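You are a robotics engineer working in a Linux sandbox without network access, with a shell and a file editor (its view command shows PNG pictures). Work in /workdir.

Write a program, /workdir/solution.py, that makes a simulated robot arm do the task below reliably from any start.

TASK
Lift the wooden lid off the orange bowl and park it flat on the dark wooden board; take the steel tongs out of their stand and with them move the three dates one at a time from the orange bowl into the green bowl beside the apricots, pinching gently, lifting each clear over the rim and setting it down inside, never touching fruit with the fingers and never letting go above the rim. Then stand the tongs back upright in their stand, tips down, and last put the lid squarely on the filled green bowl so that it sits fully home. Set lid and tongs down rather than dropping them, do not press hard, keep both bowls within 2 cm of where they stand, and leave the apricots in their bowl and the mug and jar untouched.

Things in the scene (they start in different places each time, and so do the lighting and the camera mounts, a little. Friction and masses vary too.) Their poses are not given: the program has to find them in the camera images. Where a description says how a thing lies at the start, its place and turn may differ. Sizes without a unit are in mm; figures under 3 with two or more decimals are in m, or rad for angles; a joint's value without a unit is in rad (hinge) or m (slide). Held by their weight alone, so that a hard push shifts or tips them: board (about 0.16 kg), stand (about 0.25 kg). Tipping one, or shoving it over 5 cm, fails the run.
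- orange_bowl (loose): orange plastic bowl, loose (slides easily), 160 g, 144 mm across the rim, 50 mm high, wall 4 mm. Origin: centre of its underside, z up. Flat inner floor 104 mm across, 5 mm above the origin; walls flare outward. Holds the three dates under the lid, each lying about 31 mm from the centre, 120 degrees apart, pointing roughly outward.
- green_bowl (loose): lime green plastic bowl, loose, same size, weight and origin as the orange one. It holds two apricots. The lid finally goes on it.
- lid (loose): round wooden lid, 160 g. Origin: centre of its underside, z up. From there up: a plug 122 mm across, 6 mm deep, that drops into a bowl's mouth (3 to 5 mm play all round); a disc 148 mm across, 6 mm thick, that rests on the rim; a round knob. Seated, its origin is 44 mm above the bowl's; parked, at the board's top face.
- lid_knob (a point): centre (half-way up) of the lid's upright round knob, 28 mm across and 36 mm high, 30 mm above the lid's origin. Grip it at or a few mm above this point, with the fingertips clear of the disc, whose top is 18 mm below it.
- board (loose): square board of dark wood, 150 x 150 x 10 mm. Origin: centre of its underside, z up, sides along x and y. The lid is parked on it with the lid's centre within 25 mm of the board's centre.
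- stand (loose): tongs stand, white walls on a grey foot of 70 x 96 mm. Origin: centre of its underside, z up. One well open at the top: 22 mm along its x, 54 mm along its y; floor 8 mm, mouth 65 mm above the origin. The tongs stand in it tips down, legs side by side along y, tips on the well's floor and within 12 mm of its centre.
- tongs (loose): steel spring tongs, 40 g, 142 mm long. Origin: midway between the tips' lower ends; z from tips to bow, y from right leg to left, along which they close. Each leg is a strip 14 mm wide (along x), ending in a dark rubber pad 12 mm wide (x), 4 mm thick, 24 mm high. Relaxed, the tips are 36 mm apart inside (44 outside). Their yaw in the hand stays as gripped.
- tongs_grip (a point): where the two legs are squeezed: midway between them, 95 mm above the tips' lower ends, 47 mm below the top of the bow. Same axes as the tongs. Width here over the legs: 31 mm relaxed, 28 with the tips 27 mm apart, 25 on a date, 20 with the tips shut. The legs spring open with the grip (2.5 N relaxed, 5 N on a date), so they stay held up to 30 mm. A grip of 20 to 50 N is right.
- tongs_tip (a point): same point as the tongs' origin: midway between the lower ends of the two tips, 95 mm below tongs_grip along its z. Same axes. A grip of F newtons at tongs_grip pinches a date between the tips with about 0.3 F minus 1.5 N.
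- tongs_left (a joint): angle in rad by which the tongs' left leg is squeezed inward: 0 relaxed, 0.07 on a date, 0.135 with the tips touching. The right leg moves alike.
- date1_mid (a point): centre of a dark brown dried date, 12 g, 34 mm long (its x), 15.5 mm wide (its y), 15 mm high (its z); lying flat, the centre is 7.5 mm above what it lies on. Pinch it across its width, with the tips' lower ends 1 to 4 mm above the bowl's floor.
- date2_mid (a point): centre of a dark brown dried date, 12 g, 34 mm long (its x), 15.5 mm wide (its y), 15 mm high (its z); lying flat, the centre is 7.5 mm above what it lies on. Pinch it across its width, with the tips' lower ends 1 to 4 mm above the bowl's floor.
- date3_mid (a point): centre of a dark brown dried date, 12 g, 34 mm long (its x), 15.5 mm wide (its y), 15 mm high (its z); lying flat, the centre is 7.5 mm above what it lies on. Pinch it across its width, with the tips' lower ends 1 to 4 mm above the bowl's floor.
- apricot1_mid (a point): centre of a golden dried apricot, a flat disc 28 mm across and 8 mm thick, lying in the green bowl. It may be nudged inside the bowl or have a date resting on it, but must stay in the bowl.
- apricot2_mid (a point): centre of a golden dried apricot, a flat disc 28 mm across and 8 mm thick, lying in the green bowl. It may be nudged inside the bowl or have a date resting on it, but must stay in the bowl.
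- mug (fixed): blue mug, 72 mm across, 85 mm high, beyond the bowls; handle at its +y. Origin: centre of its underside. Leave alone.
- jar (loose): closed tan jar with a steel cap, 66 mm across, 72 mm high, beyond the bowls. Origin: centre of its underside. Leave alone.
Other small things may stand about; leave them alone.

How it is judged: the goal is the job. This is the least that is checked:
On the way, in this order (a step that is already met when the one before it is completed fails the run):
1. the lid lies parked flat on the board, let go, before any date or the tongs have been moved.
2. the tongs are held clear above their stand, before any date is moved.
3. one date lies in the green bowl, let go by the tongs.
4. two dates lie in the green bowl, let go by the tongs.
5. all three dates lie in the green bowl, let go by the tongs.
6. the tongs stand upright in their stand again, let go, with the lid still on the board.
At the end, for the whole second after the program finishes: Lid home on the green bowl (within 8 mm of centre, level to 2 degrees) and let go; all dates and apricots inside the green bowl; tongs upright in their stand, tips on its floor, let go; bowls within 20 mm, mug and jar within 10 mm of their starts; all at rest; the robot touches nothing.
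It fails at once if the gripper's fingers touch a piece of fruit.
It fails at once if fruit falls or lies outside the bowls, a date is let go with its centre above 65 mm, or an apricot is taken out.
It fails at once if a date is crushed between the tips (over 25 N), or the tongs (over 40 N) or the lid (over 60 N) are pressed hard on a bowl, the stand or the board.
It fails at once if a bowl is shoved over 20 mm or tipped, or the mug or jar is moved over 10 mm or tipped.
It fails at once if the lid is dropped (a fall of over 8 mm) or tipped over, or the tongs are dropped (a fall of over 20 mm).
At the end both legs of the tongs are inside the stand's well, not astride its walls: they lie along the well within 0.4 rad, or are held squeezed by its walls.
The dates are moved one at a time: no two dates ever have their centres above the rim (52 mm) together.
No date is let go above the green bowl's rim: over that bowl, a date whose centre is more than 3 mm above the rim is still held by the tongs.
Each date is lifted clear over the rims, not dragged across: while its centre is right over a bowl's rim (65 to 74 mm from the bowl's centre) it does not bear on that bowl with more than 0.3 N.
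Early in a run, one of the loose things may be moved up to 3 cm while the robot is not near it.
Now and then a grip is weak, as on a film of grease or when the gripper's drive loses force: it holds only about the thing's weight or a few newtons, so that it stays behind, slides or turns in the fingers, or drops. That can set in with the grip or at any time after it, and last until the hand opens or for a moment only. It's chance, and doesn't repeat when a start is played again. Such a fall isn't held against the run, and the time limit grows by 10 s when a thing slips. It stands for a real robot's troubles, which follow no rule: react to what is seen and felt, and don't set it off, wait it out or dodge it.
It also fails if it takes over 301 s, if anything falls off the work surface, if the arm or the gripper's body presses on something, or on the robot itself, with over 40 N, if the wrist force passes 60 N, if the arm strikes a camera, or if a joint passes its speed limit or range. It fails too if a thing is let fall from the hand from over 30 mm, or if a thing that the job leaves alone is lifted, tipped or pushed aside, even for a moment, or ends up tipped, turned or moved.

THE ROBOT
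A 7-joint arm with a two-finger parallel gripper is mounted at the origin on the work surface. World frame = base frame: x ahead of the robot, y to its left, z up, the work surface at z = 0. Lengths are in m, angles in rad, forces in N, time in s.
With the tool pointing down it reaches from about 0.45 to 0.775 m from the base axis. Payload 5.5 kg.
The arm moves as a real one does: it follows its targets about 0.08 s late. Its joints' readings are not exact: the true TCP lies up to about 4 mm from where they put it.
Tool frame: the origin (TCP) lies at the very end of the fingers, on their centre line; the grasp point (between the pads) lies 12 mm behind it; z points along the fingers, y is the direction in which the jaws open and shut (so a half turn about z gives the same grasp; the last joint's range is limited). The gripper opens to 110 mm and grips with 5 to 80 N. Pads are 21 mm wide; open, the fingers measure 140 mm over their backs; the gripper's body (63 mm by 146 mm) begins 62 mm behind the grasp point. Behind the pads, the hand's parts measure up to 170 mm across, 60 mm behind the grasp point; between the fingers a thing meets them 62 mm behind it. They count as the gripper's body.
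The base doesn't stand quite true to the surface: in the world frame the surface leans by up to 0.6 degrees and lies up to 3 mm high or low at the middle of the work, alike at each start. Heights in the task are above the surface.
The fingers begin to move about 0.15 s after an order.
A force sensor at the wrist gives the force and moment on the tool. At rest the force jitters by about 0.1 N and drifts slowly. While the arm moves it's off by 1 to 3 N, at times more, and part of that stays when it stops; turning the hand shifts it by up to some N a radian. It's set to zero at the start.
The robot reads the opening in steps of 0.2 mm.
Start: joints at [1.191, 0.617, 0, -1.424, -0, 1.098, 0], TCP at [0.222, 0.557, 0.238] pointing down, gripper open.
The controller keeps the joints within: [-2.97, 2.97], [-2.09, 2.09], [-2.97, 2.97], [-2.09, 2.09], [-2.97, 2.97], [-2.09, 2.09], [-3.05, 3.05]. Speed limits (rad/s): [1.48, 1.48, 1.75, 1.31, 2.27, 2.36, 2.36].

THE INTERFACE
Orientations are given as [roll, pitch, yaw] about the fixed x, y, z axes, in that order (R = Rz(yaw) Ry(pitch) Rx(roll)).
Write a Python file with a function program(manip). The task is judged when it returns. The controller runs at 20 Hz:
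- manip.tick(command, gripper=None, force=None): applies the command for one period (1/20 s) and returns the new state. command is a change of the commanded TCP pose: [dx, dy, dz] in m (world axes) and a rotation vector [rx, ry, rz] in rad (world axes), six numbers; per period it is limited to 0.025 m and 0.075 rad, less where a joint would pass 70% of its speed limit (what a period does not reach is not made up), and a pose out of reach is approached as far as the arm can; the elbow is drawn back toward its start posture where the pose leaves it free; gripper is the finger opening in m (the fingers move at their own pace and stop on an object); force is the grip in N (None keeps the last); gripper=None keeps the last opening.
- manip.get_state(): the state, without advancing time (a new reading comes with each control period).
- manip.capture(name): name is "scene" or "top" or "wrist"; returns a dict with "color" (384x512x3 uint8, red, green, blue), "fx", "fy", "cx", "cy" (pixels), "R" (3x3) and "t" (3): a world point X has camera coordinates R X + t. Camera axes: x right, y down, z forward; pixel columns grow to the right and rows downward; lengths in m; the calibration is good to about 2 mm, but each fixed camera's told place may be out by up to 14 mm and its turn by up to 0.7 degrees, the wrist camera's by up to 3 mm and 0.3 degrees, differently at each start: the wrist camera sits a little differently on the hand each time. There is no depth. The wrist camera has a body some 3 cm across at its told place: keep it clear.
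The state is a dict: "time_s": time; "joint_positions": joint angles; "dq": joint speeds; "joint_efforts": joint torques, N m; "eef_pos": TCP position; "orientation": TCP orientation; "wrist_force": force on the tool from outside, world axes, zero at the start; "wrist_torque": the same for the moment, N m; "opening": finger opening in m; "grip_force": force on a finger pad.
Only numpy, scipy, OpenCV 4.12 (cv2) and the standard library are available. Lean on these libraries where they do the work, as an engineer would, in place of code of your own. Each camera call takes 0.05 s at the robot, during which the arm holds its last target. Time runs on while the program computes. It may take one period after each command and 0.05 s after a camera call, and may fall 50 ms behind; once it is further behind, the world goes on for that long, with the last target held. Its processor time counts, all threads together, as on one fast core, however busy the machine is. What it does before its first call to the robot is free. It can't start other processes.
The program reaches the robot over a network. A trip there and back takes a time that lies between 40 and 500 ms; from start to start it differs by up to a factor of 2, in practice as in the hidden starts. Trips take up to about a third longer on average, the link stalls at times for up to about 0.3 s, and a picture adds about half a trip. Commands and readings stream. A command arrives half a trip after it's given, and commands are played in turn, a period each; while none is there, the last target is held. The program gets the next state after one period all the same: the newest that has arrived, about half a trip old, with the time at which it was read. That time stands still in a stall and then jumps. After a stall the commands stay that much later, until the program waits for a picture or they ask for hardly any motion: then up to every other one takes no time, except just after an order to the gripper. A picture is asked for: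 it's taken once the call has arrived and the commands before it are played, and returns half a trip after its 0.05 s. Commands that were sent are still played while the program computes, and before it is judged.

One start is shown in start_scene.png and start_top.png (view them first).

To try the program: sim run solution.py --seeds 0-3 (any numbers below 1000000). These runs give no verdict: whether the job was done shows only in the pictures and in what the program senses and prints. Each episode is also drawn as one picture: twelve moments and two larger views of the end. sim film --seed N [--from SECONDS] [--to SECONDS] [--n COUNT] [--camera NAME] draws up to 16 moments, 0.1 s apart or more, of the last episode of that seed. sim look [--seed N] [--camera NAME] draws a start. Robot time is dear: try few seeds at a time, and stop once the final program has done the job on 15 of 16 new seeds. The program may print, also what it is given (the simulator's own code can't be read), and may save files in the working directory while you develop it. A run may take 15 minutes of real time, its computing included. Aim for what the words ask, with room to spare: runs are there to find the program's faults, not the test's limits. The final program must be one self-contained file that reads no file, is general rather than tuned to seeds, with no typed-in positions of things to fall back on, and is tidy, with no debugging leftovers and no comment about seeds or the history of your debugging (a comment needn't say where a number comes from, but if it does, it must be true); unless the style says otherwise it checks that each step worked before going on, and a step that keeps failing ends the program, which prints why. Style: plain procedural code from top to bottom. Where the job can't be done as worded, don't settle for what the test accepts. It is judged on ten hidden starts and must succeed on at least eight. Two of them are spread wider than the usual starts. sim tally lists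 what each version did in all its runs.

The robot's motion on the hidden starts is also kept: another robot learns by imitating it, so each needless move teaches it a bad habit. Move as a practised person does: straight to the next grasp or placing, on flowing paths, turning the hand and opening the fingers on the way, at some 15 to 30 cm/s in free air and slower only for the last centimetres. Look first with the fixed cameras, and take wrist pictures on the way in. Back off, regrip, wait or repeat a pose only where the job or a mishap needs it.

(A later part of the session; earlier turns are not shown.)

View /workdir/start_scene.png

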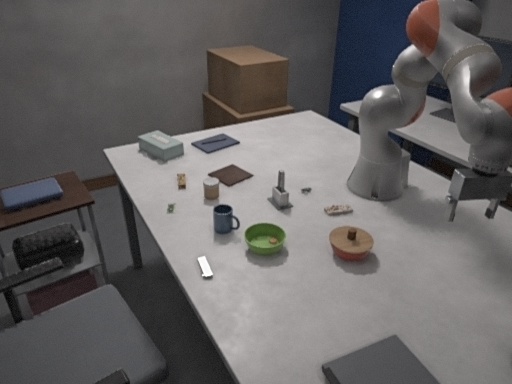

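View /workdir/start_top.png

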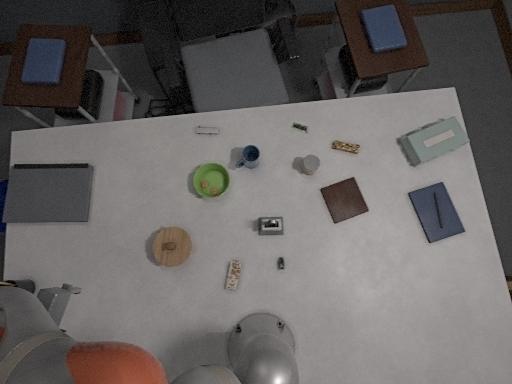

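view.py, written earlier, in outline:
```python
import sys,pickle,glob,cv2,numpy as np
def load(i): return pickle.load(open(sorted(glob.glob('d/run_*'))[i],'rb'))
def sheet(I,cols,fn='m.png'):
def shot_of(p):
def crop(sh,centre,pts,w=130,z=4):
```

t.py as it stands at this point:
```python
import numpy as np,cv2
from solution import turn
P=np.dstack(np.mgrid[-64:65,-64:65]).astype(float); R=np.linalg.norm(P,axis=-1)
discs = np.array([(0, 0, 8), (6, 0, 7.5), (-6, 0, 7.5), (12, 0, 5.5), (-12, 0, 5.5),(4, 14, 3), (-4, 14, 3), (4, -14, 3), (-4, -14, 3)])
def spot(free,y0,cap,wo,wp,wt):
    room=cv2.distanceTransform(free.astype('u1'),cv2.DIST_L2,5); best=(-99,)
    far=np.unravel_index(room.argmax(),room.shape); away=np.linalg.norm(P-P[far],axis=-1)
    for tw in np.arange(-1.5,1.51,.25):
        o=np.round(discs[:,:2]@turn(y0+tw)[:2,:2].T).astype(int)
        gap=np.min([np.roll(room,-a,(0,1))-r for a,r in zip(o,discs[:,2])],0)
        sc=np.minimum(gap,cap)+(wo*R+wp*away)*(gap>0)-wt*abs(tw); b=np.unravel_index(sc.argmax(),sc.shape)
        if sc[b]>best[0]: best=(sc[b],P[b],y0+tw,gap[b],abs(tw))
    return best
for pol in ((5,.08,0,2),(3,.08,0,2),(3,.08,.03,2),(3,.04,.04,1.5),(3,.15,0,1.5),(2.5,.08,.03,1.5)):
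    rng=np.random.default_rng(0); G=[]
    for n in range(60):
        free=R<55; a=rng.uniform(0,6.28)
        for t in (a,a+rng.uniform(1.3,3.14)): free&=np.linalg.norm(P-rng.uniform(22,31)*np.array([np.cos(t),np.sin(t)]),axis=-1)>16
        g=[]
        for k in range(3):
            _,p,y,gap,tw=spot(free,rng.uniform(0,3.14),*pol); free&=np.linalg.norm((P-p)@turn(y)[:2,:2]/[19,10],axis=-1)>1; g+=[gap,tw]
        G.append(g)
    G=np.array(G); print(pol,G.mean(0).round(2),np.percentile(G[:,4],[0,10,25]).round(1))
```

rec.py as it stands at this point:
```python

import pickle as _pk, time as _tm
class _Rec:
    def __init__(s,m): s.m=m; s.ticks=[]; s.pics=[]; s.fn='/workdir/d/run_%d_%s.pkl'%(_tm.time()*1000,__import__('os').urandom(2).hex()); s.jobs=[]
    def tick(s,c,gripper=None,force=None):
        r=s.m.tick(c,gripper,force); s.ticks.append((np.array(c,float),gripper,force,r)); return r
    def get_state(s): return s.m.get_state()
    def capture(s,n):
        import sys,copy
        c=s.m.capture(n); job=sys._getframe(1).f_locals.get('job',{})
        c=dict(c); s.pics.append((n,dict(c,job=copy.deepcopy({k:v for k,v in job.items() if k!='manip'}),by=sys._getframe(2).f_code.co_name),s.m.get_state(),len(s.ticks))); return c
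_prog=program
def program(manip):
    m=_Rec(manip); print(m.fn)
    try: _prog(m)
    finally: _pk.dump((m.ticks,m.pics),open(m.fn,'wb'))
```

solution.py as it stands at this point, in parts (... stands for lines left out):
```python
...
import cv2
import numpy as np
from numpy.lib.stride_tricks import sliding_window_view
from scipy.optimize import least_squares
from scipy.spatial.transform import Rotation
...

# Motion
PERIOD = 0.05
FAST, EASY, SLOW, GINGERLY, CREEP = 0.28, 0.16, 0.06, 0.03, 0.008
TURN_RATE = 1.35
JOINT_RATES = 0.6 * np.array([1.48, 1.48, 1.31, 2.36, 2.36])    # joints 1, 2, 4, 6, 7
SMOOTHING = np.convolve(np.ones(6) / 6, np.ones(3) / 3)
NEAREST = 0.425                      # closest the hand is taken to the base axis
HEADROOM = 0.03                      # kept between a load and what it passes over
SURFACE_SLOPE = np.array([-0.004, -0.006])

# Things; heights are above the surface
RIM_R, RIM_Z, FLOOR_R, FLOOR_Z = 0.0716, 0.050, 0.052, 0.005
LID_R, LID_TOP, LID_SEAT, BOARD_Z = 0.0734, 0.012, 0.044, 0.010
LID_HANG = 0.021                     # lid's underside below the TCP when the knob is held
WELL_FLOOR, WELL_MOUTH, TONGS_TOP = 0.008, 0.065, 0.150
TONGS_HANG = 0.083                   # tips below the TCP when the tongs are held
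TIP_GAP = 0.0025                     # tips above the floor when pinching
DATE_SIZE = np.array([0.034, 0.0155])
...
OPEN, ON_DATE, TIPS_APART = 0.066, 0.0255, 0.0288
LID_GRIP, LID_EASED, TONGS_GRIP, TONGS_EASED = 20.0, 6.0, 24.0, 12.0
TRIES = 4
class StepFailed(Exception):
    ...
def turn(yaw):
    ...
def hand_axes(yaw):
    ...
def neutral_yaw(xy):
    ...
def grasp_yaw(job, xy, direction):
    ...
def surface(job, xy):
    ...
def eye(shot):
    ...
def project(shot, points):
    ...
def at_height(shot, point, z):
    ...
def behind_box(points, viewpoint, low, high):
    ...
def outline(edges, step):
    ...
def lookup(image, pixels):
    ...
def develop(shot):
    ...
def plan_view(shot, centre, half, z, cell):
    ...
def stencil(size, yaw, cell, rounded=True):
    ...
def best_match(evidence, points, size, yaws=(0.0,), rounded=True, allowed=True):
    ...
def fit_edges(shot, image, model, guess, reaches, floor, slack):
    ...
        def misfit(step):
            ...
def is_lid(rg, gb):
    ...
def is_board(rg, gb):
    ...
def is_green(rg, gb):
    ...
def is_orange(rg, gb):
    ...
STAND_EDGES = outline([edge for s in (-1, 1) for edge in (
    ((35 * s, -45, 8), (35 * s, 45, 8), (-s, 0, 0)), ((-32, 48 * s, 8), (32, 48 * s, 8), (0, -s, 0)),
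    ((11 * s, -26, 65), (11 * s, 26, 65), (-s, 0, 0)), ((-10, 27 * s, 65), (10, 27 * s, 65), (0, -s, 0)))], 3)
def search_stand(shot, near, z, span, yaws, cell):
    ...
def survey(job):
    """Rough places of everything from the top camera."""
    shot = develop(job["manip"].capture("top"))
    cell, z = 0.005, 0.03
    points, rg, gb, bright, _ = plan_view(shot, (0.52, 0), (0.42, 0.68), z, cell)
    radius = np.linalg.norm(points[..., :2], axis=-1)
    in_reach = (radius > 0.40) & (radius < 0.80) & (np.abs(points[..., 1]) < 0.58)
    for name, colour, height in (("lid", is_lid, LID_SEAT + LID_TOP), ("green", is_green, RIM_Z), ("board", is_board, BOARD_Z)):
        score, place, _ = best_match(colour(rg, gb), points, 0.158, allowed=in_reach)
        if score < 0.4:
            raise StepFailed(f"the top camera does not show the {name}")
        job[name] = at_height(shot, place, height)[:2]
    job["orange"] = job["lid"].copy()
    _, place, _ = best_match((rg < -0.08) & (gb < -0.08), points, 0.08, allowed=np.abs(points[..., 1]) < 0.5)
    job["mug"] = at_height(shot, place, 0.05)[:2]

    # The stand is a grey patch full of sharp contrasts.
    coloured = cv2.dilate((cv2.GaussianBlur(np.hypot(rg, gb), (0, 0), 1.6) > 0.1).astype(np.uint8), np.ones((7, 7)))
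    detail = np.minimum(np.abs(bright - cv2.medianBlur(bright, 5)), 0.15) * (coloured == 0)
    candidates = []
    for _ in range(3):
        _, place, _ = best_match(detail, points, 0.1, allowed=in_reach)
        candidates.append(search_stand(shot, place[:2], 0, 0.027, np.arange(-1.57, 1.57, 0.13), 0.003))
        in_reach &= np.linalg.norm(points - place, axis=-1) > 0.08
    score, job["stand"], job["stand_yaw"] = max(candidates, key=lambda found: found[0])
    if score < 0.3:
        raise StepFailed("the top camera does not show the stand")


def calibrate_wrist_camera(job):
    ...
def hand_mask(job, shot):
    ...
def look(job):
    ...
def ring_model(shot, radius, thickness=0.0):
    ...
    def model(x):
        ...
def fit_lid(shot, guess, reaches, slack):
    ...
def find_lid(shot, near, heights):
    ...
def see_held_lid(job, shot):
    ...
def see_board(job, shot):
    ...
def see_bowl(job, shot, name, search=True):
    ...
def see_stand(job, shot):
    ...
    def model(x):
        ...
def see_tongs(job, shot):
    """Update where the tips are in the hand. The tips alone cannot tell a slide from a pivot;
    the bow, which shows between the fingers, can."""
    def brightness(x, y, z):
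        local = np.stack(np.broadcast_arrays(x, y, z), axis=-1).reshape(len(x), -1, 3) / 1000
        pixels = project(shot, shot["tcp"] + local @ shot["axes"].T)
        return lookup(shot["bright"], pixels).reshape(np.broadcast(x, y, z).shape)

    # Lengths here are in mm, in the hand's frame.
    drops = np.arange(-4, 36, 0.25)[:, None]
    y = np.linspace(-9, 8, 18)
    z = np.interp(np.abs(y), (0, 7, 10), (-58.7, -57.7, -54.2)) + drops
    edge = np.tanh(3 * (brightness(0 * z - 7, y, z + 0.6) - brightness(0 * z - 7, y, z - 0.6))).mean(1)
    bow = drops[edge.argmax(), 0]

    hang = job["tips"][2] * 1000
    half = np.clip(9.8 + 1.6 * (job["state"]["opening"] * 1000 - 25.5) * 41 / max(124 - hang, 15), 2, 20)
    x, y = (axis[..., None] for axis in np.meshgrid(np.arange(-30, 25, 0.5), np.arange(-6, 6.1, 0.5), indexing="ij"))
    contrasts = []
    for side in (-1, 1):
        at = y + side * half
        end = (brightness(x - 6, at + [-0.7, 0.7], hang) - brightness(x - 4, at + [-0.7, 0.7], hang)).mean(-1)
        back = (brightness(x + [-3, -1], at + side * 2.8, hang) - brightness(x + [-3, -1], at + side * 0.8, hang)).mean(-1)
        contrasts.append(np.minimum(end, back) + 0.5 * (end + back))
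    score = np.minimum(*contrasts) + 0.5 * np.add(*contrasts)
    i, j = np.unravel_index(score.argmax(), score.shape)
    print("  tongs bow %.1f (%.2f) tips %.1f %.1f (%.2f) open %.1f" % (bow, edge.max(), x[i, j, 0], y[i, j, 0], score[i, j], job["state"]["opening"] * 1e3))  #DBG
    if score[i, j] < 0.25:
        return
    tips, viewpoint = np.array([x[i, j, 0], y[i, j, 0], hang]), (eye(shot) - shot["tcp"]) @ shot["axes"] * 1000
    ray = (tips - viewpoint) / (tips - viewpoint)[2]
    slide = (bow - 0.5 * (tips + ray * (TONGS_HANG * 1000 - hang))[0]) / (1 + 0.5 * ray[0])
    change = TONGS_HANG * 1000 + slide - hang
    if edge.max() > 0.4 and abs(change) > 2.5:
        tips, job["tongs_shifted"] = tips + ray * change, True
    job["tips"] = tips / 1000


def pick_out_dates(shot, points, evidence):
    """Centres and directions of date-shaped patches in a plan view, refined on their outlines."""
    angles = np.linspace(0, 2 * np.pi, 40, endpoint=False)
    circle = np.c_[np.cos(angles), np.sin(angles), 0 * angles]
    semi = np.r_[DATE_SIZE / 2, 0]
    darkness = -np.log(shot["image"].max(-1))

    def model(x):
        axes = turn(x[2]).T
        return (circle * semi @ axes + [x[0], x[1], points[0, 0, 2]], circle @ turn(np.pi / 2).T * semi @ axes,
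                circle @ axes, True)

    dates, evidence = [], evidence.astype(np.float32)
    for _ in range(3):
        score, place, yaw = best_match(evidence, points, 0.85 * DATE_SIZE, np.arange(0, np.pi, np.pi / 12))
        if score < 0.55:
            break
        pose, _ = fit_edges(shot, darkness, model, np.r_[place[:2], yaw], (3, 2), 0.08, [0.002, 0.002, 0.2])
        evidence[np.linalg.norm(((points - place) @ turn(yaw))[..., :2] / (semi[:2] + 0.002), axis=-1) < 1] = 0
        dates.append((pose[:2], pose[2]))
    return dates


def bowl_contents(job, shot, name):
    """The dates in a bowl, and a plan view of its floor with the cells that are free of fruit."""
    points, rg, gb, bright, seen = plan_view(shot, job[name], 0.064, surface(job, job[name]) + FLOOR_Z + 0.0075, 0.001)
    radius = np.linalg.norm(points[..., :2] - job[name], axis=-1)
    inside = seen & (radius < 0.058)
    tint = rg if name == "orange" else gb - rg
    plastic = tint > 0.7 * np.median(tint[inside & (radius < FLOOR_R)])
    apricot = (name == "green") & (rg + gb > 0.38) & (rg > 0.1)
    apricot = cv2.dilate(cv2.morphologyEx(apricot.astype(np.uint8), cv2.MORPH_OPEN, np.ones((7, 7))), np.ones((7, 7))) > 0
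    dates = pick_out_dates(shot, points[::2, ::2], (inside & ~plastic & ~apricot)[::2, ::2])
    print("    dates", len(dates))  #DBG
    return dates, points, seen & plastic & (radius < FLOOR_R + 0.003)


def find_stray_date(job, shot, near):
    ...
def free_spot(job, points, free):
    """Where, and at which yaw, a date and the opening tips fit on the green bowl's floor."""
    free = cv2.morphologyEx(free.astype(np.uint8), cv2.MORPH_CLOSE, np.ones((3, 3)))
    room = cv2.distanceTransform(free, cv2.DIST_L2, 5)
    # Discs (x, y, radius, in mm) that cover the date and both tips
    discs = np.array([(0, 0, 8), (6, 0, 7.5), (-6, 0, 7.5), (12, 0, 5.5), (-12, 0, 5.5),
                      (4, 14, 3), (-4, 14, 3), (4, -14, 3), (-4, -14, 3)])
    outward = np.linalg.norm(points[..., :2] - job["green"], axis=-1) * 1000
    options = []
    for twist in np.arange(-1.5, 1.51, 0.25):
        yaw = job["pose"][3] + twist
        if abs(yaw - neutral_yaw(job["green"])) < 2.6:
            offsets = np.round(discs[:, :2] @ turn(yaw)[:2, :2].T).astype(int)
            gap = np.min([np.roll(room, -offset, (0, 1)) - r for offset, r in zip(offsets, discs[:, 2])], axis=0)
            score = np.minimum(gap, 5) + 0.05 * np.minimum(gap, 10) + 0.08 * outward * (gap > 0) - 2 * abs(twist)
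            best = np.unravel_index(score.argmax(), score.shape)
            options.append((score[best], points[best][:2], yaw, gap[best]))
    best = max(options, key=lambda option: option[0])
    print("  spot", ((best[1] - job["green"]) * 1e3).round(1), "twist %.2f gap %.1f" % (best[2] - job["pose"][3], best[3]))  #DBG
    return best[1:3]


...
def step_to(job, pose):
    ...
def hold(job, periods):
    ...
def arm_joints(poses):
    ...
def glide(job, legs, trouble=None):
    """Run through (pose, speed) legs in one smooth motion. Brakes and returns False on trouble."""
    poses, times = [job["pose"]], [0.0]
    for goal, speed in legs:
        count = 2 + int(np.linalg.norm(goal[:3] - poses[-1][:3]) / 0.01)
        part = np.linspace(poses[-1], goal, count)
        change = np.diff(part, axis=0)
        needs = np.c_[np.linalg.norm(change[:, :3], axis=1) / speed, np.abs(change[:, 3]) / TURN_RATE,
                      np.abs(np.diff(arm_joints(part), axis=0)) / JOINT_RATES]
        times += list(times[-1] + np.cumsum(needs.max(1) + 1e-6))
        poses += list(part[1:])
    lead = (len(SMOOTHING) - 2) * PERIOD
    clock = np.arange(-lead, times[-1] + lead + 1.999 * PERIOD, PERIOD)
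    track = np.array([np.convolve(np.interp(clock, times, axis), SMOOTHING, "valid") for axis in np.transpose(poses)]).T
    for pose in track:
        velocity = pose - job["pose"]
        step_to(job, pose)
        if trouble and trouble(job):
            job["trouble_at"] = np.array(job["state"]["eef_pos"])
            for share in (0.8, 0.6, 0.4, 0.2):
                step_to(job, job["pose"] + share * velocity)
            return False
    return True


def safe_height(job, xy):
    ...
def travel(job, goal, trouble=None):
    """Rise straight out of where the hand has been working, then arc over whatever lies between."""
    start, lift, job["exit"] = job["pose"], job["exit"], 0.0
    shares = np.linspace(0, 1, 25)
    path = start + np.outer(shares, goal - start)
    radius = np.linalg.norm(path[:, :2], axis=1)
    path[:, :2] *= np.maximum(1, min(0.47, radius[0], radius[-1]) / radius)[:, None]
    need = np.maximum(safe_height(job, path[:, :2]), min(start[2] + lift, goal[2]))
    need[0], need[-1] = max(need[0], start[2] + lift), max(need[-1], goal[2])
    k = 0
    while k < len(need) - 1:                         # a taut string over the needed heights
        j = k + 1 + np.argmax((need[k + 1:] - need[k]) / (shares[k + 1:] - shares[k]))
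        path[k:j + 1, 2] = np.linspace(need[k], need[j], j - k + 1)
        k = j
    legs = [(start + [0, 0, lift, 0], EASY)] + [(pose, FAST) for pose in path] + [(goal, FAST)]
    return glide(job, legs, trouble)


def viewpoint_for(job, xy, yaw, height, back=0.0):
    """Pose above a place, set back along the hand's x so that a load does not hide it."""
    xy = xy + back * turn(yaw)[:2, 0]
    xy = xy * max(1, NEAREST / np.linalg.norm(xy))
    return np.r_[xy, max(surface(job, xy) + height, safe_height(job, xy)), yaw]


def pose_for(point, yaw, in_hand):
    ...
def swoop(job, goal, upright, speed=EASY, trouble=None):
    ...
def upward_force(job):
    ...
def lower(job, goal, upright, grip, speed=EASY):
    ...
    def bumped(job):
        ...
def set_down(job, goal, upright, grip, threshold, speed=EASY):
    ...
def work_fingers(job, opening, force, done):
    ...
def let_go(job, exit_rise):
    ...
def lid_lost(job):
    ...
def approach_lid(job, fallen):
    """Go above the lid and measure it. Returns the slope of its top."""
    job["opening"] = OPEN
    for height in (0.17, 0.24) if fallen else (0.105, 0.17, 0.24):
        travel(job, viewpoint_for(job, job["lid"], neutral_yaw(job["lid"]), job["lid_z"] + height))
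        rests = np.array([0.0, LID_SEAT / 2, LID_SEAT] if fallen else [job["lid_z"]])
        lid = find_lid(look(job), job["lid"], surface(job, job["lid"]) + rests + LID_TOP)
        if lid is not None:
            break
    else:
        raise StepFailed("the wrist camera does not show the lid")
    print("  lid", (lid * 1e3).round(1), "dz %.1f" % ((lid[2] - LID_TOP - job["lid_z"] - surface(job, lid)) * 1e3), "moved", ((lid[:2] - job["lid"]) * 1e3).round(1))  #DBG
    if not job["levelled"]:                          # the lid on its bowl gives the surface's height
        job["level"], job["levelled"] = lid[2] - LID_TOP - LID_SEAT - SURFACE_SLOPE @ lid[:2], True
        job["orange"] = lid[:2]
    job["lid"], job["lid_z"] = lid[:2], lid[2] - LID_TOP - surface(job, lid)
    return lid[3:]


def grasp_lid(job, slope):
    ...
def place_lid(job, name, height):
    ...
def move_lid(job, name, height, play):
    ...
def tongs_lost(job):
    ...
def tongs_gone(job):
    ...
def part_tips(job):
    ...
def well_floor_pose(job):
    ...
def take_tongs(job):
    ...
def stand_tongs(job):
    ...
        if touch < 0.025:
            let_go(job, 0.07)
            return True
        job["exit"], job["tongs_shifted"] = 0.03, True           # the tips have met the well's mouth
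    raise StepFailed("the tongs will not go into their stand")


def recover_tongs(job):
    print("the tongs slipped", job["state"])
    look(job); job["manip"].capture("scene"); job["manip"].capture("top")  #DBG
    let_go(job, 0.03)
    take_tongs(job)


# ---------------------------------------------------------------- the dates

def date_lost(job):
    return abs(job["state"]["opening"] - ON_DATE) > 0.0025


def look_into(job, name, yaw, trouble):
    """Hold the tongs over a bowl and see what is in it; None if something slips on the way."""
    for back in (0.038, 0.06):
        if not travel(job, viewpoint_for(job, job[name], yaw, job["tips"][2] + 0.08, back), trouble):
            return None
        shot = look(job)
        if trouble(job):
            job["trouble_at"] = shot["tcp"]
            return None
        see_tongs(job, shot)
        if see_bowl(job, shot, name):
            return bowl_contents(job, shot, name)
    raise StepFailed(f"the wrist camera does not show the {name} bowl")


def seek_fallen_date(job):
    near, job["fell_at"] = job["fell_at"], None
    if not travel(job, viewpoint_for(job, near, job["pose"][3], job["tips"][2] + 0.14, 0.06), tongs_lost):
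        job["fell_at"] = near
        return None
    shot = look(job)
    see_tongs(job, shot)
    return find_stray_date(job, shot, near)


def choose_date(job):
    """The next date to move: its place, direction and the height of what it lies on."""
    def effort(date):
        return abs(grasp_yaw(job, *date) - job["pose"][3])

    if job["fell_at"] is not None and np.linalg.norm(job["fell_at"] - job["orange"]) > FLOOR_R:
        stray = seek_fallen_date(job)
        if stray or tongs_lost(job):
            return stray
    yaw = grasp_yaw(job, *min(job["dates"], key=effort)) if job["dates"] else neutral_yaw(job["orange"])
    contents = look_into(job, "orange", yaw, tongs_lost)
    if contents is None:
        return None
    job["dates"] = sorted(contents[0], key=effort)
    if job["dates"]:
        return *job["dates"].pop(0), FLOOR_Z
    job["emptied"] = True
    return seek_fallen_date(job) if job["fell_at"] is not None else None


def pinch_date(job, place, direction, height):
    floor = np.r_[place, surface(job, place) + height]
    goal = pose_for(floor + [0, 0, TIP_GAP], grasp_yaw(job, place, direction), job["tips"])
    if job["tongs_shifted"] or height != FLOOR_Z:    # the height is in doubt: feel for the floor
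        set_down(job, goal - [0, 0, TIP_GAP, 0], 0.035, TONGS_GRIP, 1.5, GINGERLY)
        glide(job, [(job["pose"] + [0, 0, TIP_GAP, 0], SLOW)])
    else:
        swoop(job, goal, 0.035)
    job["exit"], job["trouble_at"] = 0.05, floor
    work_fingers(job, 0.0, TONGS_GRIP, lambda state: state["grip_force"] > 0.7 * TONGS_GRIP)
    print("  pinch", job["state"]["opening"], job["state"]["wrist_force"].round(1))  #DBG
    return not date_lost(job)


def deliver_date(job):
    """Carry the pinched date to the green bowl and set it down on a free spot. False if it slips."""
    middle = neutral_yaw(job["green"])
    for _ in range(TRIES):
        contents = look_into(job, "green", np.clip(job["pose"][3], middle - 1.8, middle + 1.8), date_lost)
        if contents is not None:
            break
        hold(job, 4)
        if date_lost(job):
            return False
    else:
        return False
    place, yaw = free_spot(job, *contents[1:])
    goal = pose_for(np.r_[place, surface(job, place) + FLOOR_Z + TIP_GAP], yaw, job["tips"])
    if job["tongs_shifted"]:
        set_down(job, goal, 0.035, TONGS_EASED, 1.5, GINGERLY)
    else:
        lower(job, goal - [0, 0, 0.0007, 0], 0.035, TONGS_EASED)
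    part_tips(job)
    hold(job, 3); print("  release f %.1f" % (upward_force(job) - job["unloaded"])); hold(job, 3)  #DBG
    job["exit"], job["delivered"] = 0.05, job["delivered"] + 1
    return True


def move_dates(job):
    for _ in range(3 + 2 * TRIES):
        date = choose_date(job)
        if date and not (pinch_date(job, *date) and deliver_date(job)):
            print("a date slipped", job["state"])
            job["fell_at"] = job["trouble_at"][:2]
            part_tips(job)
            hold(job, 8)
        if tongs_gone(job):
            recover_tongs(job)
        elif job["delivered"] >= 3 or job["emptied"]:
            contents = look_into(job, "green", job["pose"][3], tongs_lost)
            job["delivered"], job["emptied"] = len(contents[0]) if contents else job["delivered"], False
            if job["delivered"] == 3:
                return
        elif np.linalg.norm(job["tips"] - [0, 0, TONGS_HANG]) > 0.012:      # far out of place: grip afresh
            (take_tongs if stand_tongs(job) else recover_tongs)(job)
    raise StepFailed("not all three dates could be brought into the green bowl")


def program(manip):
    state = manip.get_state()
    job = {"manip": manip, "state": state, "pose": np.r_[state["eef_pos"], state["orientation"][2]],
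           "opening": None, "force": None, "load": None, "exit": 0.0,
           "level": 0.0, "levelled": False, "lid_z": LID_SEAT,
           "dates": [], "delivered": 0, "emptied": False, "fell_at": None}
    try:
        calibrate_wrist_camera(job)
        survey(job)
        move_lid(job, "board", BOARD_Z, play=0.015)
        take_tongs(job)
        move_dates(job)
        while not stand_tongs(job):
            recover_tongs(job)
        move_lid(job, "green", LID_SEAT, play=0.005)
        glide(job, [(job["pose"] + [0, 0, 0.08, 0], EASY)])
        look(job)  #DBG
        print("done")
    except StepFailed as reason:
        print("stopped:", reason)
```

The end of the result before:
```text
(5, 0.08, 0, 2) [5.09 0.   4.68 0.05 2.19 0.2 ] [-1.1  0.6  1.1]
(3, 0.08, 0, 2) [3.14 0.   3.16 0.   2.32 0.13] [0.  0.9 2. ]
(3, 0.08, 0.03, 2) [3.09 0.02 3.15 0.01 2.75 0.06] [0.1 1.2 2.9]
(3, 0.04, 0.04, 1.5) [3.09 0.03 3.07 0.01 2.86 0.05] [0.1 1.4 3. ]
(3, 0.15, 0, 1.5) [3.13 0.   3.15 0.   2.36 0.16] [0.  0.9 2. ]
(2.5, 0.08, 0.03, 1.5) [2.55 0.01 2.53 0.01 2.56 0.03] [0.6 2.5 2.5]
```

```bash
cd /workdir; python3 - <<'E'
s=open('solution.py').read()
def cut(a,b,new):
    global s
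    i=s.index(a); j=s.index(b,i) if b else len(s); s=s[:i]+new+s[j:]
def rep(a,b):
    global s
    assert s.count(a)==1,a; s=s.replace(a,b)
rep("NEAREST = 0.425                      # closest the hand is taken to the base axis","REACH = (0.425, 0.785)               # distances from the base axis at which the hand is used")
rep("xy = xy * max(1, NEAREST / np.linalg.norm(xy))","xy = xy * np.clip(np.linalg.norm(xy), *REACH) / np.linalg.norm(xy)")
rep("SURFACE_SLOPE = np.array([-0.004, -0.006])","SURFACE_SLOPE = np.array([-0.004, -0.006])    # the surface's lean in the base frame, dz/dx and dz/dy")
rep("plan_view(shot, (0.52, 0), (0.42, 0.68), z, cell)","plan_view(shot, (0.53, 0), (0.41, 0.75), z, cell)")
rep("(radius < 0.80) & (np.abs(points[..., 1]) < 0.58)","(radius < 0.81) & (points[..., 0] > 0.2) & (np.abs(points[..., 1]) < 0.66)")
rep("""    for _ in range(3):
        _, place, _ = best_match(detail""","""    for _ in range(4):
        _, place, _ = best_match(detail""")
rep('''        job["orange"] = lid[:2]
''','''        for name in ("orange", "green", "board", "stand", "mug"):     # and the top camera's error
            job[name] = job[name] + lid[:2] - job["lid"]
''')
rep("brightness(x - 6, at + [-0.7, 0.7], hang) - brightness(x - 4, at","brightness(x - 5.5, at + [-0.7, 0.7], hang) - brightness(x - 3.5, at")
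rep('''    if edge.max() > 0.4 and abs(change) > 2.5:
''','''    if edge.max() > 0.4 and abs(change) > 2.5 and abs(tips[0] - job["tips"][0] * 1000) > 0.9:
''')
rep('''    dates = pick_out_dates(shot, points[::2, ::2], (inside & ~plastic & ~apricot)[::2, ::2])
''','''    glare = bright > np.percentile(bright[inside], 85)
    dates = pick_out_dates(shot, points[::2, ::2], (inside & ~plastic & ~apricot & ~glare)[::2, ::2])
''')
rep("return dates, points, seen & plastic & (radius < FLOOR_R + 0.003)","return dates, points, seen & (plastic | glare) & ~apricot & (radius < FLOOR_R + 0.003)")
rep('''    outward = np.linalg.norm(points[..., :2] - job["green"], axis=-1) * 1000
''','''    # Keeping away from the middle and from the roomiest patch leaves space for the next dates.
    roomiest = points[np.unravel_index(room.argmax(), room.shape)][:2]
    aside = sum(np.linalg.norm(points[..., :2] - centre, axis=-1) for centre in (job["green"], roomiest))
    radius = np.linalg.norm(points[..., :2], axis=-1)
    aside -= (radius < REACH[0]) | (radius > REACH[1])
''')
rep("score = np.minimum(gap, 5) + 0.05 * np.minimum(gap, 10) + 0.08 * outward * (gap > 0) - 2 * abs(twist)","score = np.minimum(gap, 3) + 40 * aside * (gap > 0) - 1.5 * abs(twist)")
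rep('''    return glide(job, legs, trouble)


def viewpoint_for''','''    if glide(job, legs, trouble):
        return True
    job["exit"] = max(0.0, start[2] + lift - job["pose"][2])
    return False


def viewpoint_for''')
rep("times[-1] + lead + 1.999 * PERIOD","times[-1] + lead + 1.5 * PERIOD")
rep('''    for pose in track:
''','''    track[-1] = poses[-1]
    for pose in track:
''')
cut("def recover_tongs","# ---------------------------------------------------------------- the dates",'''def retake_tongs(job):
    print("the tongs slipped out of the fingers")
    let_go(job, 0.03)
    take_tongs(job)


def return_tongs(job):
    for _ in range(TRIES):
        if stand_tongs(job):
            return
        retake_tongs(job)
    raise StepFailed("the tongs keep slipping")


''')
rep('''    return abs(job["state"]["opening"] - ON_DATE) > 0.0025
''','''    return abs(job["state"]["opening"] - ON_DATE) > 0.0025 or job["state"]["grip_force"] < 6
''')
cut("def look_into","def pinch_date",'''def look_into(job, name, yaw, trouble):
    """Hold the tongs over a bowl and see what is in it; None if something slips on the way."""
    for attempt in range(3):
        if not travel(job, viewpoint_for(job, job[name], yaw, job["tips"][2] + 0.08 + 0.02 * attempt, 0.036), trouble):
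            return None
        shot = look(job)
        if trouble(job):
            job["trouble_at"] = shot["tcp"]
            return None
        if see_bowl(job, shot, name) and (attempt or (shot["tcp"][:2] - job[name]) @ shot["axes"][:2, 0] > 0.012):
            see_tongs(job, shot)
            return bowl_contents(job, shot, name)
    raise StepFailed(f"the wrist camera does not show the {name} bowl")


def seek_fallen_date(job):
    near = job["fell_at"]
    if not travel(job, viewpoint_for(job, near, job["pose"][3], job["tips"][2] + 0.14, 0.06), tongs_lost):
        return None
    shot = look(job)
    see_tongs(job, shot)
    job["fell_at"] = None
    return find_stray_date(job, shot, near)


def choose_date(job):
    """The next date to move: its place, direction and the height of what it lies on; or None."""
    def effort(date):
        return abs(grasp_yaw(job, *date) - job["pose"][3])

    if job["fell_at"] is not None and np.linalg.norm(job["fell_at"] - job["orange"]) > FLOOR_R:
        stray = seek_fallen_date(job)
        if stray or tongs_lost(job):
            return stray
    yaw = grasp_yaw(job, *min(job["dates"], key=effort)) if job["dates"] else neutral_yaw(job["orange"])
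    contents = look_into(job, "orange", yaw, tongs_lost)
    if contents is None:
        return None
    job["dates"] = sorted(contents[0], key=effort)
    if job["dates"]:
        return *job["dates"].pop(0), FLOOR_Z
    job["emptied"] = True
    return seek_fallen_date(job) if job["fell_at"] is not None else None


''')
cut("def deliver_date","def program",'''def deliver_date(job):
    """Carry the pinched date to the green bowl and set it down on a free spot. False if it slips."""
    middle = neutral_yaw(job["green"])
    for _ in range(TRIES):
        contents = look_into(job, "green", np.clip(job["pose"][3], middle - 1.8, middle + 1.8), date_lost)
        if contents is not None:
            break
        hold(job, 4)
        if date_lost(job):
            return False
    else:
        return False
    place, yaw = free_spot(job, *contents[1:])
    goal = pose_for(np.r_[place, surface(job, place) + FLOOR_Z + TIP_GAP], yaw, job["tips"])
    if job["tongs_shifted"]:
        set_down(job, goal, 0.035, TONGS_EASED, 1.5, GINGERLY)
    else:
        lower(job, goal - [0, 0, 0.0009, 0], 0.035, TONGS_EASED)
    part_tips(job)
    hold(job, 3); print("  release f %.1f" % (upward_force(job) - job["unloaded"])); hold(job, 3)  #DBG
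    job["exit"], job["in_green"] = 0.05, len(contents[0]) + 1
    return True


def move_dates(job):
    delivered = misses = 0
    for _ in range(3 + 2 * TRIES):
        job["emptied"] = False
        date = choose_date(job)
        if date and pinch_date(job, *date) and deliver_date(job):
            delivered, misses = delivered + 1, 0
            if job["in_green"] >= 3 and not job["dates"]:
                return
        elif date:
            print("a date slipped out of the tongs")
            job["fell_at"], misses = job["trouble_at"][:2], misses + 1
            part_tips(job)
            hold(job, 8)
        elif job["emptied"] and not tongs_lost(job):                 # none left to fetch: count them
            contents = look_into(job, "green", job["pose"][3], tongs_lost)
            if delivered >= 3 or (contents and len(contents[0]) == 3):
                return
            if contents:
                raise StepFailed("a date is missing and cannot be found")

        if tongs_gone(job):
            retake_tongs(job)
        elif misses >= 2 or np.linalg.norm(job["tips"] - [0, 0, TONGS_HANG]) > 0.012:
            print("taking a fresh grip on the tongs")
            return_tongs(job)
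            take_tongs(job)
            misses = 0
    raise StepFailed("not all three dates could be brought into the green bowl")


''')
rep('''        while not stand_tongs(job):
            recover_tongs(job)
''','''        return_tongs(job)
''')
rep('''"dates": [], "delivered": 0, "emptied": False, "fell_at": None}''','''"dates": [], "fell_at": None}''')
open('solution.py','w').write(s)
E
cat > inj.py <<'E'

_prog0=program
def program(manip):
    import sys,os
    plan=[]
    for k in range(8):
        try:
            os.mkdir('/workdir/d/claim%d'%k); plan=[list(f) for f in PLANS[k]]; print('PLAN',k,plan); break
        except FileExistsError: pass
    class M:
        n=0; left=0; val=None; counts={}
        def get_state(s): return manip.get_state()
        def capture(s,n):
            job=sys._getframe(1).f_locals.get('job',{})
            return manip.capture(n)
        def tick(s,c,g=None,f=None):
            fr=sys._getframe(1); names=[]
            while fr: names.append(fr.f_code.co_name); fr=fr.f_back
            if plan and plan[0][0] in names and (len(plan[0])<5 or plan[0][4] in names):
                plan[0][1]-=1
                if plan[0][1]<0: _,_,s.val,s.left=plan.pop(0)[:4]; print('INJECT',manip.get_state()['time_s'],manip.get_state()['eef_pos'].round(3))
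            if s.left>0: s.left-=1; g=s.val
            return manip.tick(c,g,f)
    _prog0(M())
E
cat > inj.sh <<'E'
rm -rf d/claim*; (cat solution.py; echo "PLANS=$2"; cat inj.py; sed 's/_getframe(1)/_getframe(2)/;s/_getframe(2).f_code/_getframe(3).f_code/' rec.py) > fault.py; sim run fault.py --seeds $1
E
cat > t.py <<'E'
from view import *
import solution as S,io,contextlib
np.set_printoptions(precision=3,suppress=True,linewidth=200)
class M:
    def __init__(s,d): s.d=d
    def capture(s,n): return s.d[n]
for f in sorted(glob.glob('d/p0_*')):
    job={'manip':M(pickle.load(open(f,'rb')))}; S.survey(job)
    print(*[job[k] for k in ('lid','green','board','mug','stand')],round(job['stand_yaw'],2))
for i in range(2,12):
    T,P=load(i); out=[]
    for p in P:
        if p[1]['by'] in('look_into','move_date'):
            job,sh=shot_of(p); n=min(('orange','green'),key=lambda n:np.linalg.norm(job[n]-sh['tcp'][:2]))
            with contextlib.redirect_stdout(io.StringIO()):
                S.see_bowl(job,sh,n); d,pt,fr=S.bowl_contents(job,sh,n); S.free_spot(job,pt,fr)
            out.append(n[0]+str(len(d)))
    print(out)
E
python3 t.py
sh inj.sh 12-15 "[[('place_lid',0,.034,14),('choose_date',0,.033,16),('deliver_date',24,.029,8)],[('place_lid',28,.04,8),('deliver_date',6,.029,8)],[('choose_date',30,.0335,2),('place_lid',6,.04,8)],[('place_lid',12,.04,8),('deliver_date',22,.033,3)]]" > out2.txt; grep -v -e "bowl [og]" -e spot -e "drawn" out2.txt
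```

```text
[ 0.588 -0.039] [0.457 0.167] [0.524 0.361] [0.737 0.069] [ 0.532 -0.392] -0.01
[0.364 0.357] [ 0.566 -0.384] [0.61  0.072] [0.772 0.044] [ 0.521 -0.187] -0.53
[ 0.574 -0.205] [ 0.379 -0.295] [0.666 0.198] [0.708 0.01 ] [0.522 0.241] -0.14
[ 0.574 -0.044] [ 0.522 -0.433] [0.595 0.183] [ 0.728 -0.064] [0.45  0.347] 0.9
[ 0.652 -0.133] [ 0.501 -0.413] [0.356 0.412] [0.728 0.039] [0.631 0.22 ] -0.27
[0.456 0.147] [0.502 0.383] [ 0.503 -0.391] [0.738 0.02 ] [ 0.593 -0.12 ] 0.51
[0.594 0.166] [ 0.423 -0.399] [ 0.483 -0.152] [0.758 0.019] [0.534 0.395] 0.38
[0.451 0.127] [0.373 0.398] [ 0.539 -0.213] [0.747 0.014] [ 0.448 -0.433] -0.27
[0.565 0.01 ] [ 0.453 -0.428] [ 0.483 -0.178] [ 0.713 -0.02 ] [0.457 0.398] -0.01
[0.594 0.181] [ 0.452 -0.256] [0.366 0.249] [ 0.728 -0.   ] [ 0.555 -0.045] 0.51
[ 0.619 -0.   ] [0.541 0.29 ] [0.432 0.087] [ 0.787 -0.01 ] [ 0.452 -0.397] 0.25
[0.461 0.342] [0.501 0.103] [ 0.666 -0.005] [0.821 0.039] [ 0.368 -0.4  ] -0.01
[0.417 0.421] [ 0.315 -0.295] [ 0.549 -0.137] [0.747 0.049] [0.61  0.027] -0.27
[0.433 0.259] [ 0.63  -0.005] [0.533 0.432] [0.787 0.01 ] [ 0.499 -0.34 ] -0.01
[ 0.638 -0.181] [0.423 0.403] [0.478 0.214] [0.723 0.005] [ 0.366 -0.43 ] 0.12
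[0.378 0.308] [ 0.472 -0.108] [0.539 0.234] [0.708 0.024] [ 0.343 -0.271] -0.01
['o3', 'g0', 'o2', 'g1', 'o1', 'g2']
['o3', 'g0', 'o2', 'g1', 'o1', 'g2']
['o3', 'g0', 'o2', 'g1', 'o1', 'g2']
['o3', 'g0', 'o2', 'g1', 'o1', 'g2', 'g3']
['o3', 'g0', 'o2', 'g1', 'o1', 'g2', 'g3']
['o3', 'g0', 'o2', 'g1', 'o1', 'g2', 'g3']
['o3', 'g0', 'o2', 'g1', 'o1', 'g2', 'g3']
['o3', 'g0', 'o2', 'g1', 'o1', 'g2', 'g3']
['o3', 'g0', 'o2', 'g1', 'o1', 'g2', 'g3']
['o3', 'g0', 'o2', 'g1', 'o1', 'g2', 'g3']
seed 12: ran (63.76 s, 1.08 s of it while the program computed)
  peaks (forces smoothed over 0.04 s; joint_speed as a share of its limit): {'wrist_N': 11.76, 'joint_speed': 0.58}
  printed:
    /workdir/d/run_1799219483004_5a1f.pkl
    PLAN 2 [['choose_date', 30, 0.0335, 2], ['place_lid', 6, 0.04, 8]]
      lid [414.1 415.3  48.5   0.    0. ] dz -3.4 moved [-3.3 -5.3]
      held lid [-0.4 -0.  21.1] [0. 0.] 1.0
      board [-6.  6.] 0.27
      touch 0.3 mm, f 9.3 at [ 0.539 -0.136]
      stand [ 615.8   21.4   -6.  -315. ] moved [ 9.1 -0.2] dz -0.0 0.96
    INJECT 13.85 [0.551 0.127 0.182]
      tongs bow -0.2 (0.96) tips 0.5 -0.5 (2.09) open 28.9
        dates 3
      pinch 0.02527 [-0.5  0.4 -0.2]
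      tongs bow -0.2 (0.96) tips 0.0 -0.5 (3.91) open 25.3
        dates 0
      release f 1.9
      tongs bow -0.2 (0.97) tips 0.0 -0.5 (2.15) open 28.9
        dates 2
      pinch 0.02527 [-0.4  0.3 -0.4]
      tongs bow -0.2 (0.96) tips -0.5 -0.5 (3.27) open 25.3
        dates 1
      release f -0.7
      tongs bow -0.2 (0.97) tips 0.0 -0.5 (2.63) open 28.9
        dates 1
      pinch 0.02527 [-0.2 -0.3 -0.3]
      tongs bow -0.2 (0.96) tips 0.0 -0.5 (3.33) open 25.3
        dates 2
      release f 1.3
      tongs bow -0.2 (0.96) tips 0.0 -0.5 (4.49) open 28.9
      stand [ 615.9   20.8   -5.9 -316.1] moved [ 0.1 -0.6] dz 0.1 0.96
      touch -0.5 mm, f 4.5 at [0.616 0.021]
      lid [ 540.4 -136.    18.4    0.     0. ] dz 1.2 moved [0.6 0.6]
    INJECT 52.8167 [ 0.54  -0.136  0.029]
    the lid slipped
      lid [ 535.2 -149.2   19.7  -11.7    1.4] dz -31.7 moved [91.4 52.5]
      held lid [ 1.4  0.  22.9] [0. 0.] 1.0
      touch 0.3 mm, f 12.8 at [ 0.323 -0.312]
    done
seed 13: ran (79.82 s, 1.7 s of it while the program computed)
  peaks (forces smoothed over 0.04 s; joint_speed as a share of its limit): {'wrist_N': 11.83, 'joint_speed': 0.6}
  printed:
    /workdir/d/run_1799219483025_9233.pkl
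    PLAN 3 [['place_lid', 12, 0.04, 8], ['deliver_date', 22, 0.033, 3]]
      lid [417.7 254.8  50.    0.    0. ] dz -2.8 moved [-14.9  -4.3]
    INJECT 4.625 [0.422 0.265 0.09 ]
    the lid slipped
      lid [495.2 407.2  15.1   0.6 -10.9] dz -33.7 moved [7.8 5.2]
      held lid [ 1.3  0.  21.8] [0. 0.] 0.99
      board [-12. -33.] 0.13
      touch -0.1 mm, f 10.2 at [0.508 0.396]
      stand [ 486.8 -350.2   -4.   -20.6] moved [ 2.7 -5.9] dz -1.3 1.0
      tongs bow -1.0 (0.97) tips 0.5 -0.5 (1.75) open 28.9
        dates 3
      pinch 0.02546 [ 0.5  0.4 -0.5]
    INJECT 23.7083 [0.418 0.271 0.151]
    a date slipped out of the tongs
      tongs bow -0.8 (0.76) tips 0.5 0.0 (4.25) open 28.9
      touch 127.7 mm, f 1.2 at [0.504 0.104]
      pinch 0.021660000000000002 [ 0.5  0.4 -0.3]
    a date slipped out of the tongs
    taking a fresh grip on the tongs
      tongs bow -0.8 (0.91) tips 0.5 0.0 (4.81) open 28.9
      stand [ 487.  -350.4   -2.6  -23.1] moved [ 0.2 -0.2] dz 0.0 1.0
      touch -0.4 mm, f 6.3 at [ 0.487 -0.35 ]
      stand [ 486.9 -350.1   -3.8  -23.5] moved [-0.   0.3] dz -1.1 0.99
      tongs bow -1.2 (0.67) tips 0.0 3.0 (3.76) open 28.9
      touch 88.2 mm, f 0.0 at [0.506 0.095]
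      pinch 0.021660000000000002 [ 0.8  0.5 -0.6]
    a date slipped out of the tongs
      tongs bow -0.8 (0.72) tips 0.0 2.0 (4.42) open 28.9
      touch -0.0 mm, f 2.5 at [0.506 0.097]
      pinch 0.02527 [ 0.9  0.4 -0.5]
      tongs bow -2.0 (0.89) tips 0.5 1.0 (2.69) open 25.3
        dates 0
      release f -0.2
      tongs bow -1.8 (0.30) tips 0.5 1.0 (2.00) open 28.9
        dates 2
      pinch 0.02527 [ 0.2 -0.1 -0.4]
      tongs bow -1.8 (0.33) tips 0.0 1.0 (2.57) open 25.3
        dates 1
      release f 5.3
      tongs bow -2.0 (0.83) tips 0.5 1.5 (1.73) open 28.9
        dates 1
      pinch 0.02527 [ 0.6 -0.7 -0.5]
      tongs bow 2.2 (0.14) tips 0.0 1.0 (2.56) open 25.3
        dates 2
      release f 3.7
      tongs bow -1.8 (0.71) tips 0.5 1.0 (4.91) open 28.9
      stand [ 486.8 -350.8   -2.7  -22.8] moved [-0.1 -0.7] dz -0.1 0.99
      touch -2.0 mm, f 3.6 at [ 0.487 -0.352]
      lid [506.5 395.7  15.3   0.    0. ] dz 0.5 moved [-0.   0.9]
      held lid [ 0.5  0.1 21.5] [0. 0.] 0.93
      touch 0.1 mm, f 12.5 at [ 0.616 -0.007]
    done
seed 14: ran (69.85 s, 1.27 s of it while the program computed)
  peaks (forces smoothed over 0.04 s; joint_speed as a share of its limit): {'wrist_N': 12.31, 'joint_speed': 0.52}
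  printed:
    /workdir/d/run_1799219482949_43a7.pkl
    PLAN 1 [['place_lid', 28, 0.04, 8], ['deliver_date', 6, 0.029, 8]]
      lid [ 643.8 -194.4   51.8    0.     0. ] dz -2.8 moved [  5.8 -13.3]
    INJECT 7.075 [ 0.552 -0.018  0.13 ]
    the lid slipped
      lid [495.4  85.   12.1 -26.8 116.2] dz -38.7 moved [ 38.4 -79.9]
      held lid [-1.1 -0.1 24.2] [-0.057  0.089] 0.97
      board [18. -3.] 0.41
      touch 1.2 mm, f 13.8 at [0.5   0.197]
      stand [ 368.4 -438.1   -3.5  107.1] moved [-4.4  3.1] dz -1.9 0.99
      tongs bow -0.2 (0.81) tips 0.0 0.0 (1.82) open 28.9
        dates 3
      pinch 0.02546 [ 0.1  0.4 -0.8]
    INJECT 24.5333 [ 0.639 -0.163  0.089]
    a date slipped out of the tongs
      tongs bow -0.2 (0.97) tips 0.5 -0.5 (1.36) open 28.9
        dates 3
      pinch 0.02546 [ 0.1  0.3 -0.6]
      tongs bow -0.2 (0.92) tips 0.0 0.0 (2.95) open 25.5
        dates 0
      release f 1.6
      tongs bow -0.2 (0.81) tips 0.5 0.0 (1.67) open 28.9
        dates 2
      pinch 0.02527 [ 0.1  0.1 -0.4]
      tongs bow -1.0 (0.89) tips -1.0 -0.5 (2.67) open 25.3
        dates 1
      release f -0.2
      tongs bow -1.0 (0.97) tips -1.0 0.0 (1.52) open 28.9
        dates 1
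      pinch 0.02546 [-0.2  0.1 -0.9]
      tongs bow -1.0 (0.95) tips -1.0 0.0 (2.74) open 25.5
        dates 2
      release f 2.6
      tongs bow -0.8 (0.69) tips -1.0 -0.5 (2.01) open 28.9
      stand [ 371.6 -438.2   -3.1  107.3] moved [ 3.2 -0. ] dz -1.5 0.7
      touch -0.1 mm, f 3.5 at [ 0.371 -0.438]
      lid [500.9 197.8  16.7   0.    0. ] dz 0.7 moved [-0.6  0.5]
      held lid [ 0.3 -0.1 21.6] [0. 0.] 0.93
      touch -0.3 mm, f 10.2 at [0.43  0.395]
    done
seed 15: stopped at 98.97 s: the arm or the gripper's body pressed on something with over 40 N (gripper body/arm wrist3 on tongs_c0) (98.97 s, 2.53 s of it while the program computed)
  peaks (forces smoothed over 0.04 s; joint_speed as a share of its limit): {'wrist_N': 40.72, 'joint_speed': 0.58}
  printed:
    /workdir/d/run_1799219482825_6bff.pkl
    PLAN 0 [['place_lid', 0, 0.034, 14], ['choose_date', 0, 0.033, 16], ['deliver_date', 24, 0.029, 8]]
      lid [377.3 305.5  49.8   0.    0. ] dz -2.8 moved [-1.  -2.6]
    INJECT 3.5833 [0.377 0.305 0.059]
    the lid slipped
      lid [383.4 301.6  50.3  -7.6   3.8] dz 0.5 moved [-97.7  71.5]
      held lid [ 0.1 -0.  22. ] [0. 0.] 0.95
      board [21. 15.] 0.45
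      touch -0.1 mm, f 10.2 at [0.559 0.246]
      stand [ 342.4 -274.6   -3.4   55.9] moved [ 0.4 -2. ] dz -0.9 0.91
    INJECT 17.025 [ 0.342 -0.275  0.088]
    the tongs slipped out of the fingers
      stand [ 342.2 -274.4   -2.7   58.2] moved [-0.2  0.3] dz -0.1 0.83
      tongs bow 1.5 (0.91) tips -0.5 0.5 (1.62) open 28.9
        dates 3
      pinch 0.02546 [ 0.5 -0.7 -0. ]
    INJECT 26.875 [0.391 0.224 0.157]
    a date slipped out of the tongs
      tongs bow 1.5 (0.89) tips -1.0 -0.5 (4.03) open 28.9
      touch 21.0 mm, f 3.3 at [0.483 0.213]
      pinch 0.02033 [ 0.  -1.   0.1]
    a date slipped out of the tongs
    taking a fresh grip on the tongs
      tongs bow -0.8 (0.47) tips 2.5 1.0 (3.77) open 28.9
      stand [ 342.8 -274.5   -3.5   56.9] moved [ 0.6 -0.2] dz -1.0 0.99
      touch -9.2 mm, f 5.0 at [ 0.345 -0.275]
      stand [ 342.5 -274.1   -3.7   55.4] moved [-0.4  0.4] dz -1.1 0.91
      tongs bow 2.0 (0.74) tips -2.5 5.0 (0.80) open 28.9
      touch 17.6 mm, f 4.0 at [0.515 0.314]
      pinch 0.02014 [ 0.6 -0.2  0.2]
    a date slipped out of the tongs
      tongs bow -0.8 (0.60) tips 1.0 3.0 (1.63) open 28.7
      touch 10.7 mm, f 11.2 at [0.514 0.312]
      pinch 0.01938 [ 0.9 -1.2  4.5]
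    a date slipped out of the tongs
    taking a fresh grip on the tongs
      tongs bow -0.8 (0.47) tips 1.5 5.0 (3.22) open 28.9
      stand [ 342.4 -274.9   -4.2   56.7] moved [-0.1 -0.8] dz -1.6 0.9
      touch -12.9 mm, f 2.8 at [ 0.344 -0.28 ]
      stand [ 342.1 -274.2   -4.    58.9] moved [-0.3  0.7] dz -1.4 0.81
      tongs bow 3.2 (0.85) tips -1.0 4.5 (0.64) open 28.9
      touch 71.3 mm, f -0.3 at [0.515 0.311]
      pinch 0.021660000000000002 [ 0.1 -0.3 -0.2]
    a date slipped out of the tongs
      tongs bow 3.0 (0.88) tips 0.0 4.5 (1.27) open 28.7
      touch 14.2 mm, f 4.8 at [0.514 0.31 ]
      pinch 0.01938 [ 0.3 -0.2 -0.2]
    a date slipped out of the tongs
    taking a fresh grip on the tongs
      tongs bow -0.8 (0.48) tips 1.5 2.5 (3.36) open 28.7
      stand [ 342.2 -275.1   -4.4   57. ] moved [ 0.  -0.9] dz -1.8 0.9
      touch -13.3 mm, f 0.7 at [ 0.342 -0.277]
      stand [ 342.7 -274.2   -3.7   55.4] moved [0.5 0.9] dz -1.1 0.98
      tongs bow 2.5 (0.83) tips -3.0 5.0 (0.64) open 28.9
      touch 18.0 mm, f 3.8 at [0.513 0.312]
      pinch 0.02033 [ 0.1 -0.3 -0.1]
    a date slipped out of the tongs
      tongs bow -0.8 (0.57) tips 9.5 5.5 (1.09) open 28.7
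      touch 12.8 mm, f 14.7 at [0.521 0.314]
4 run
```

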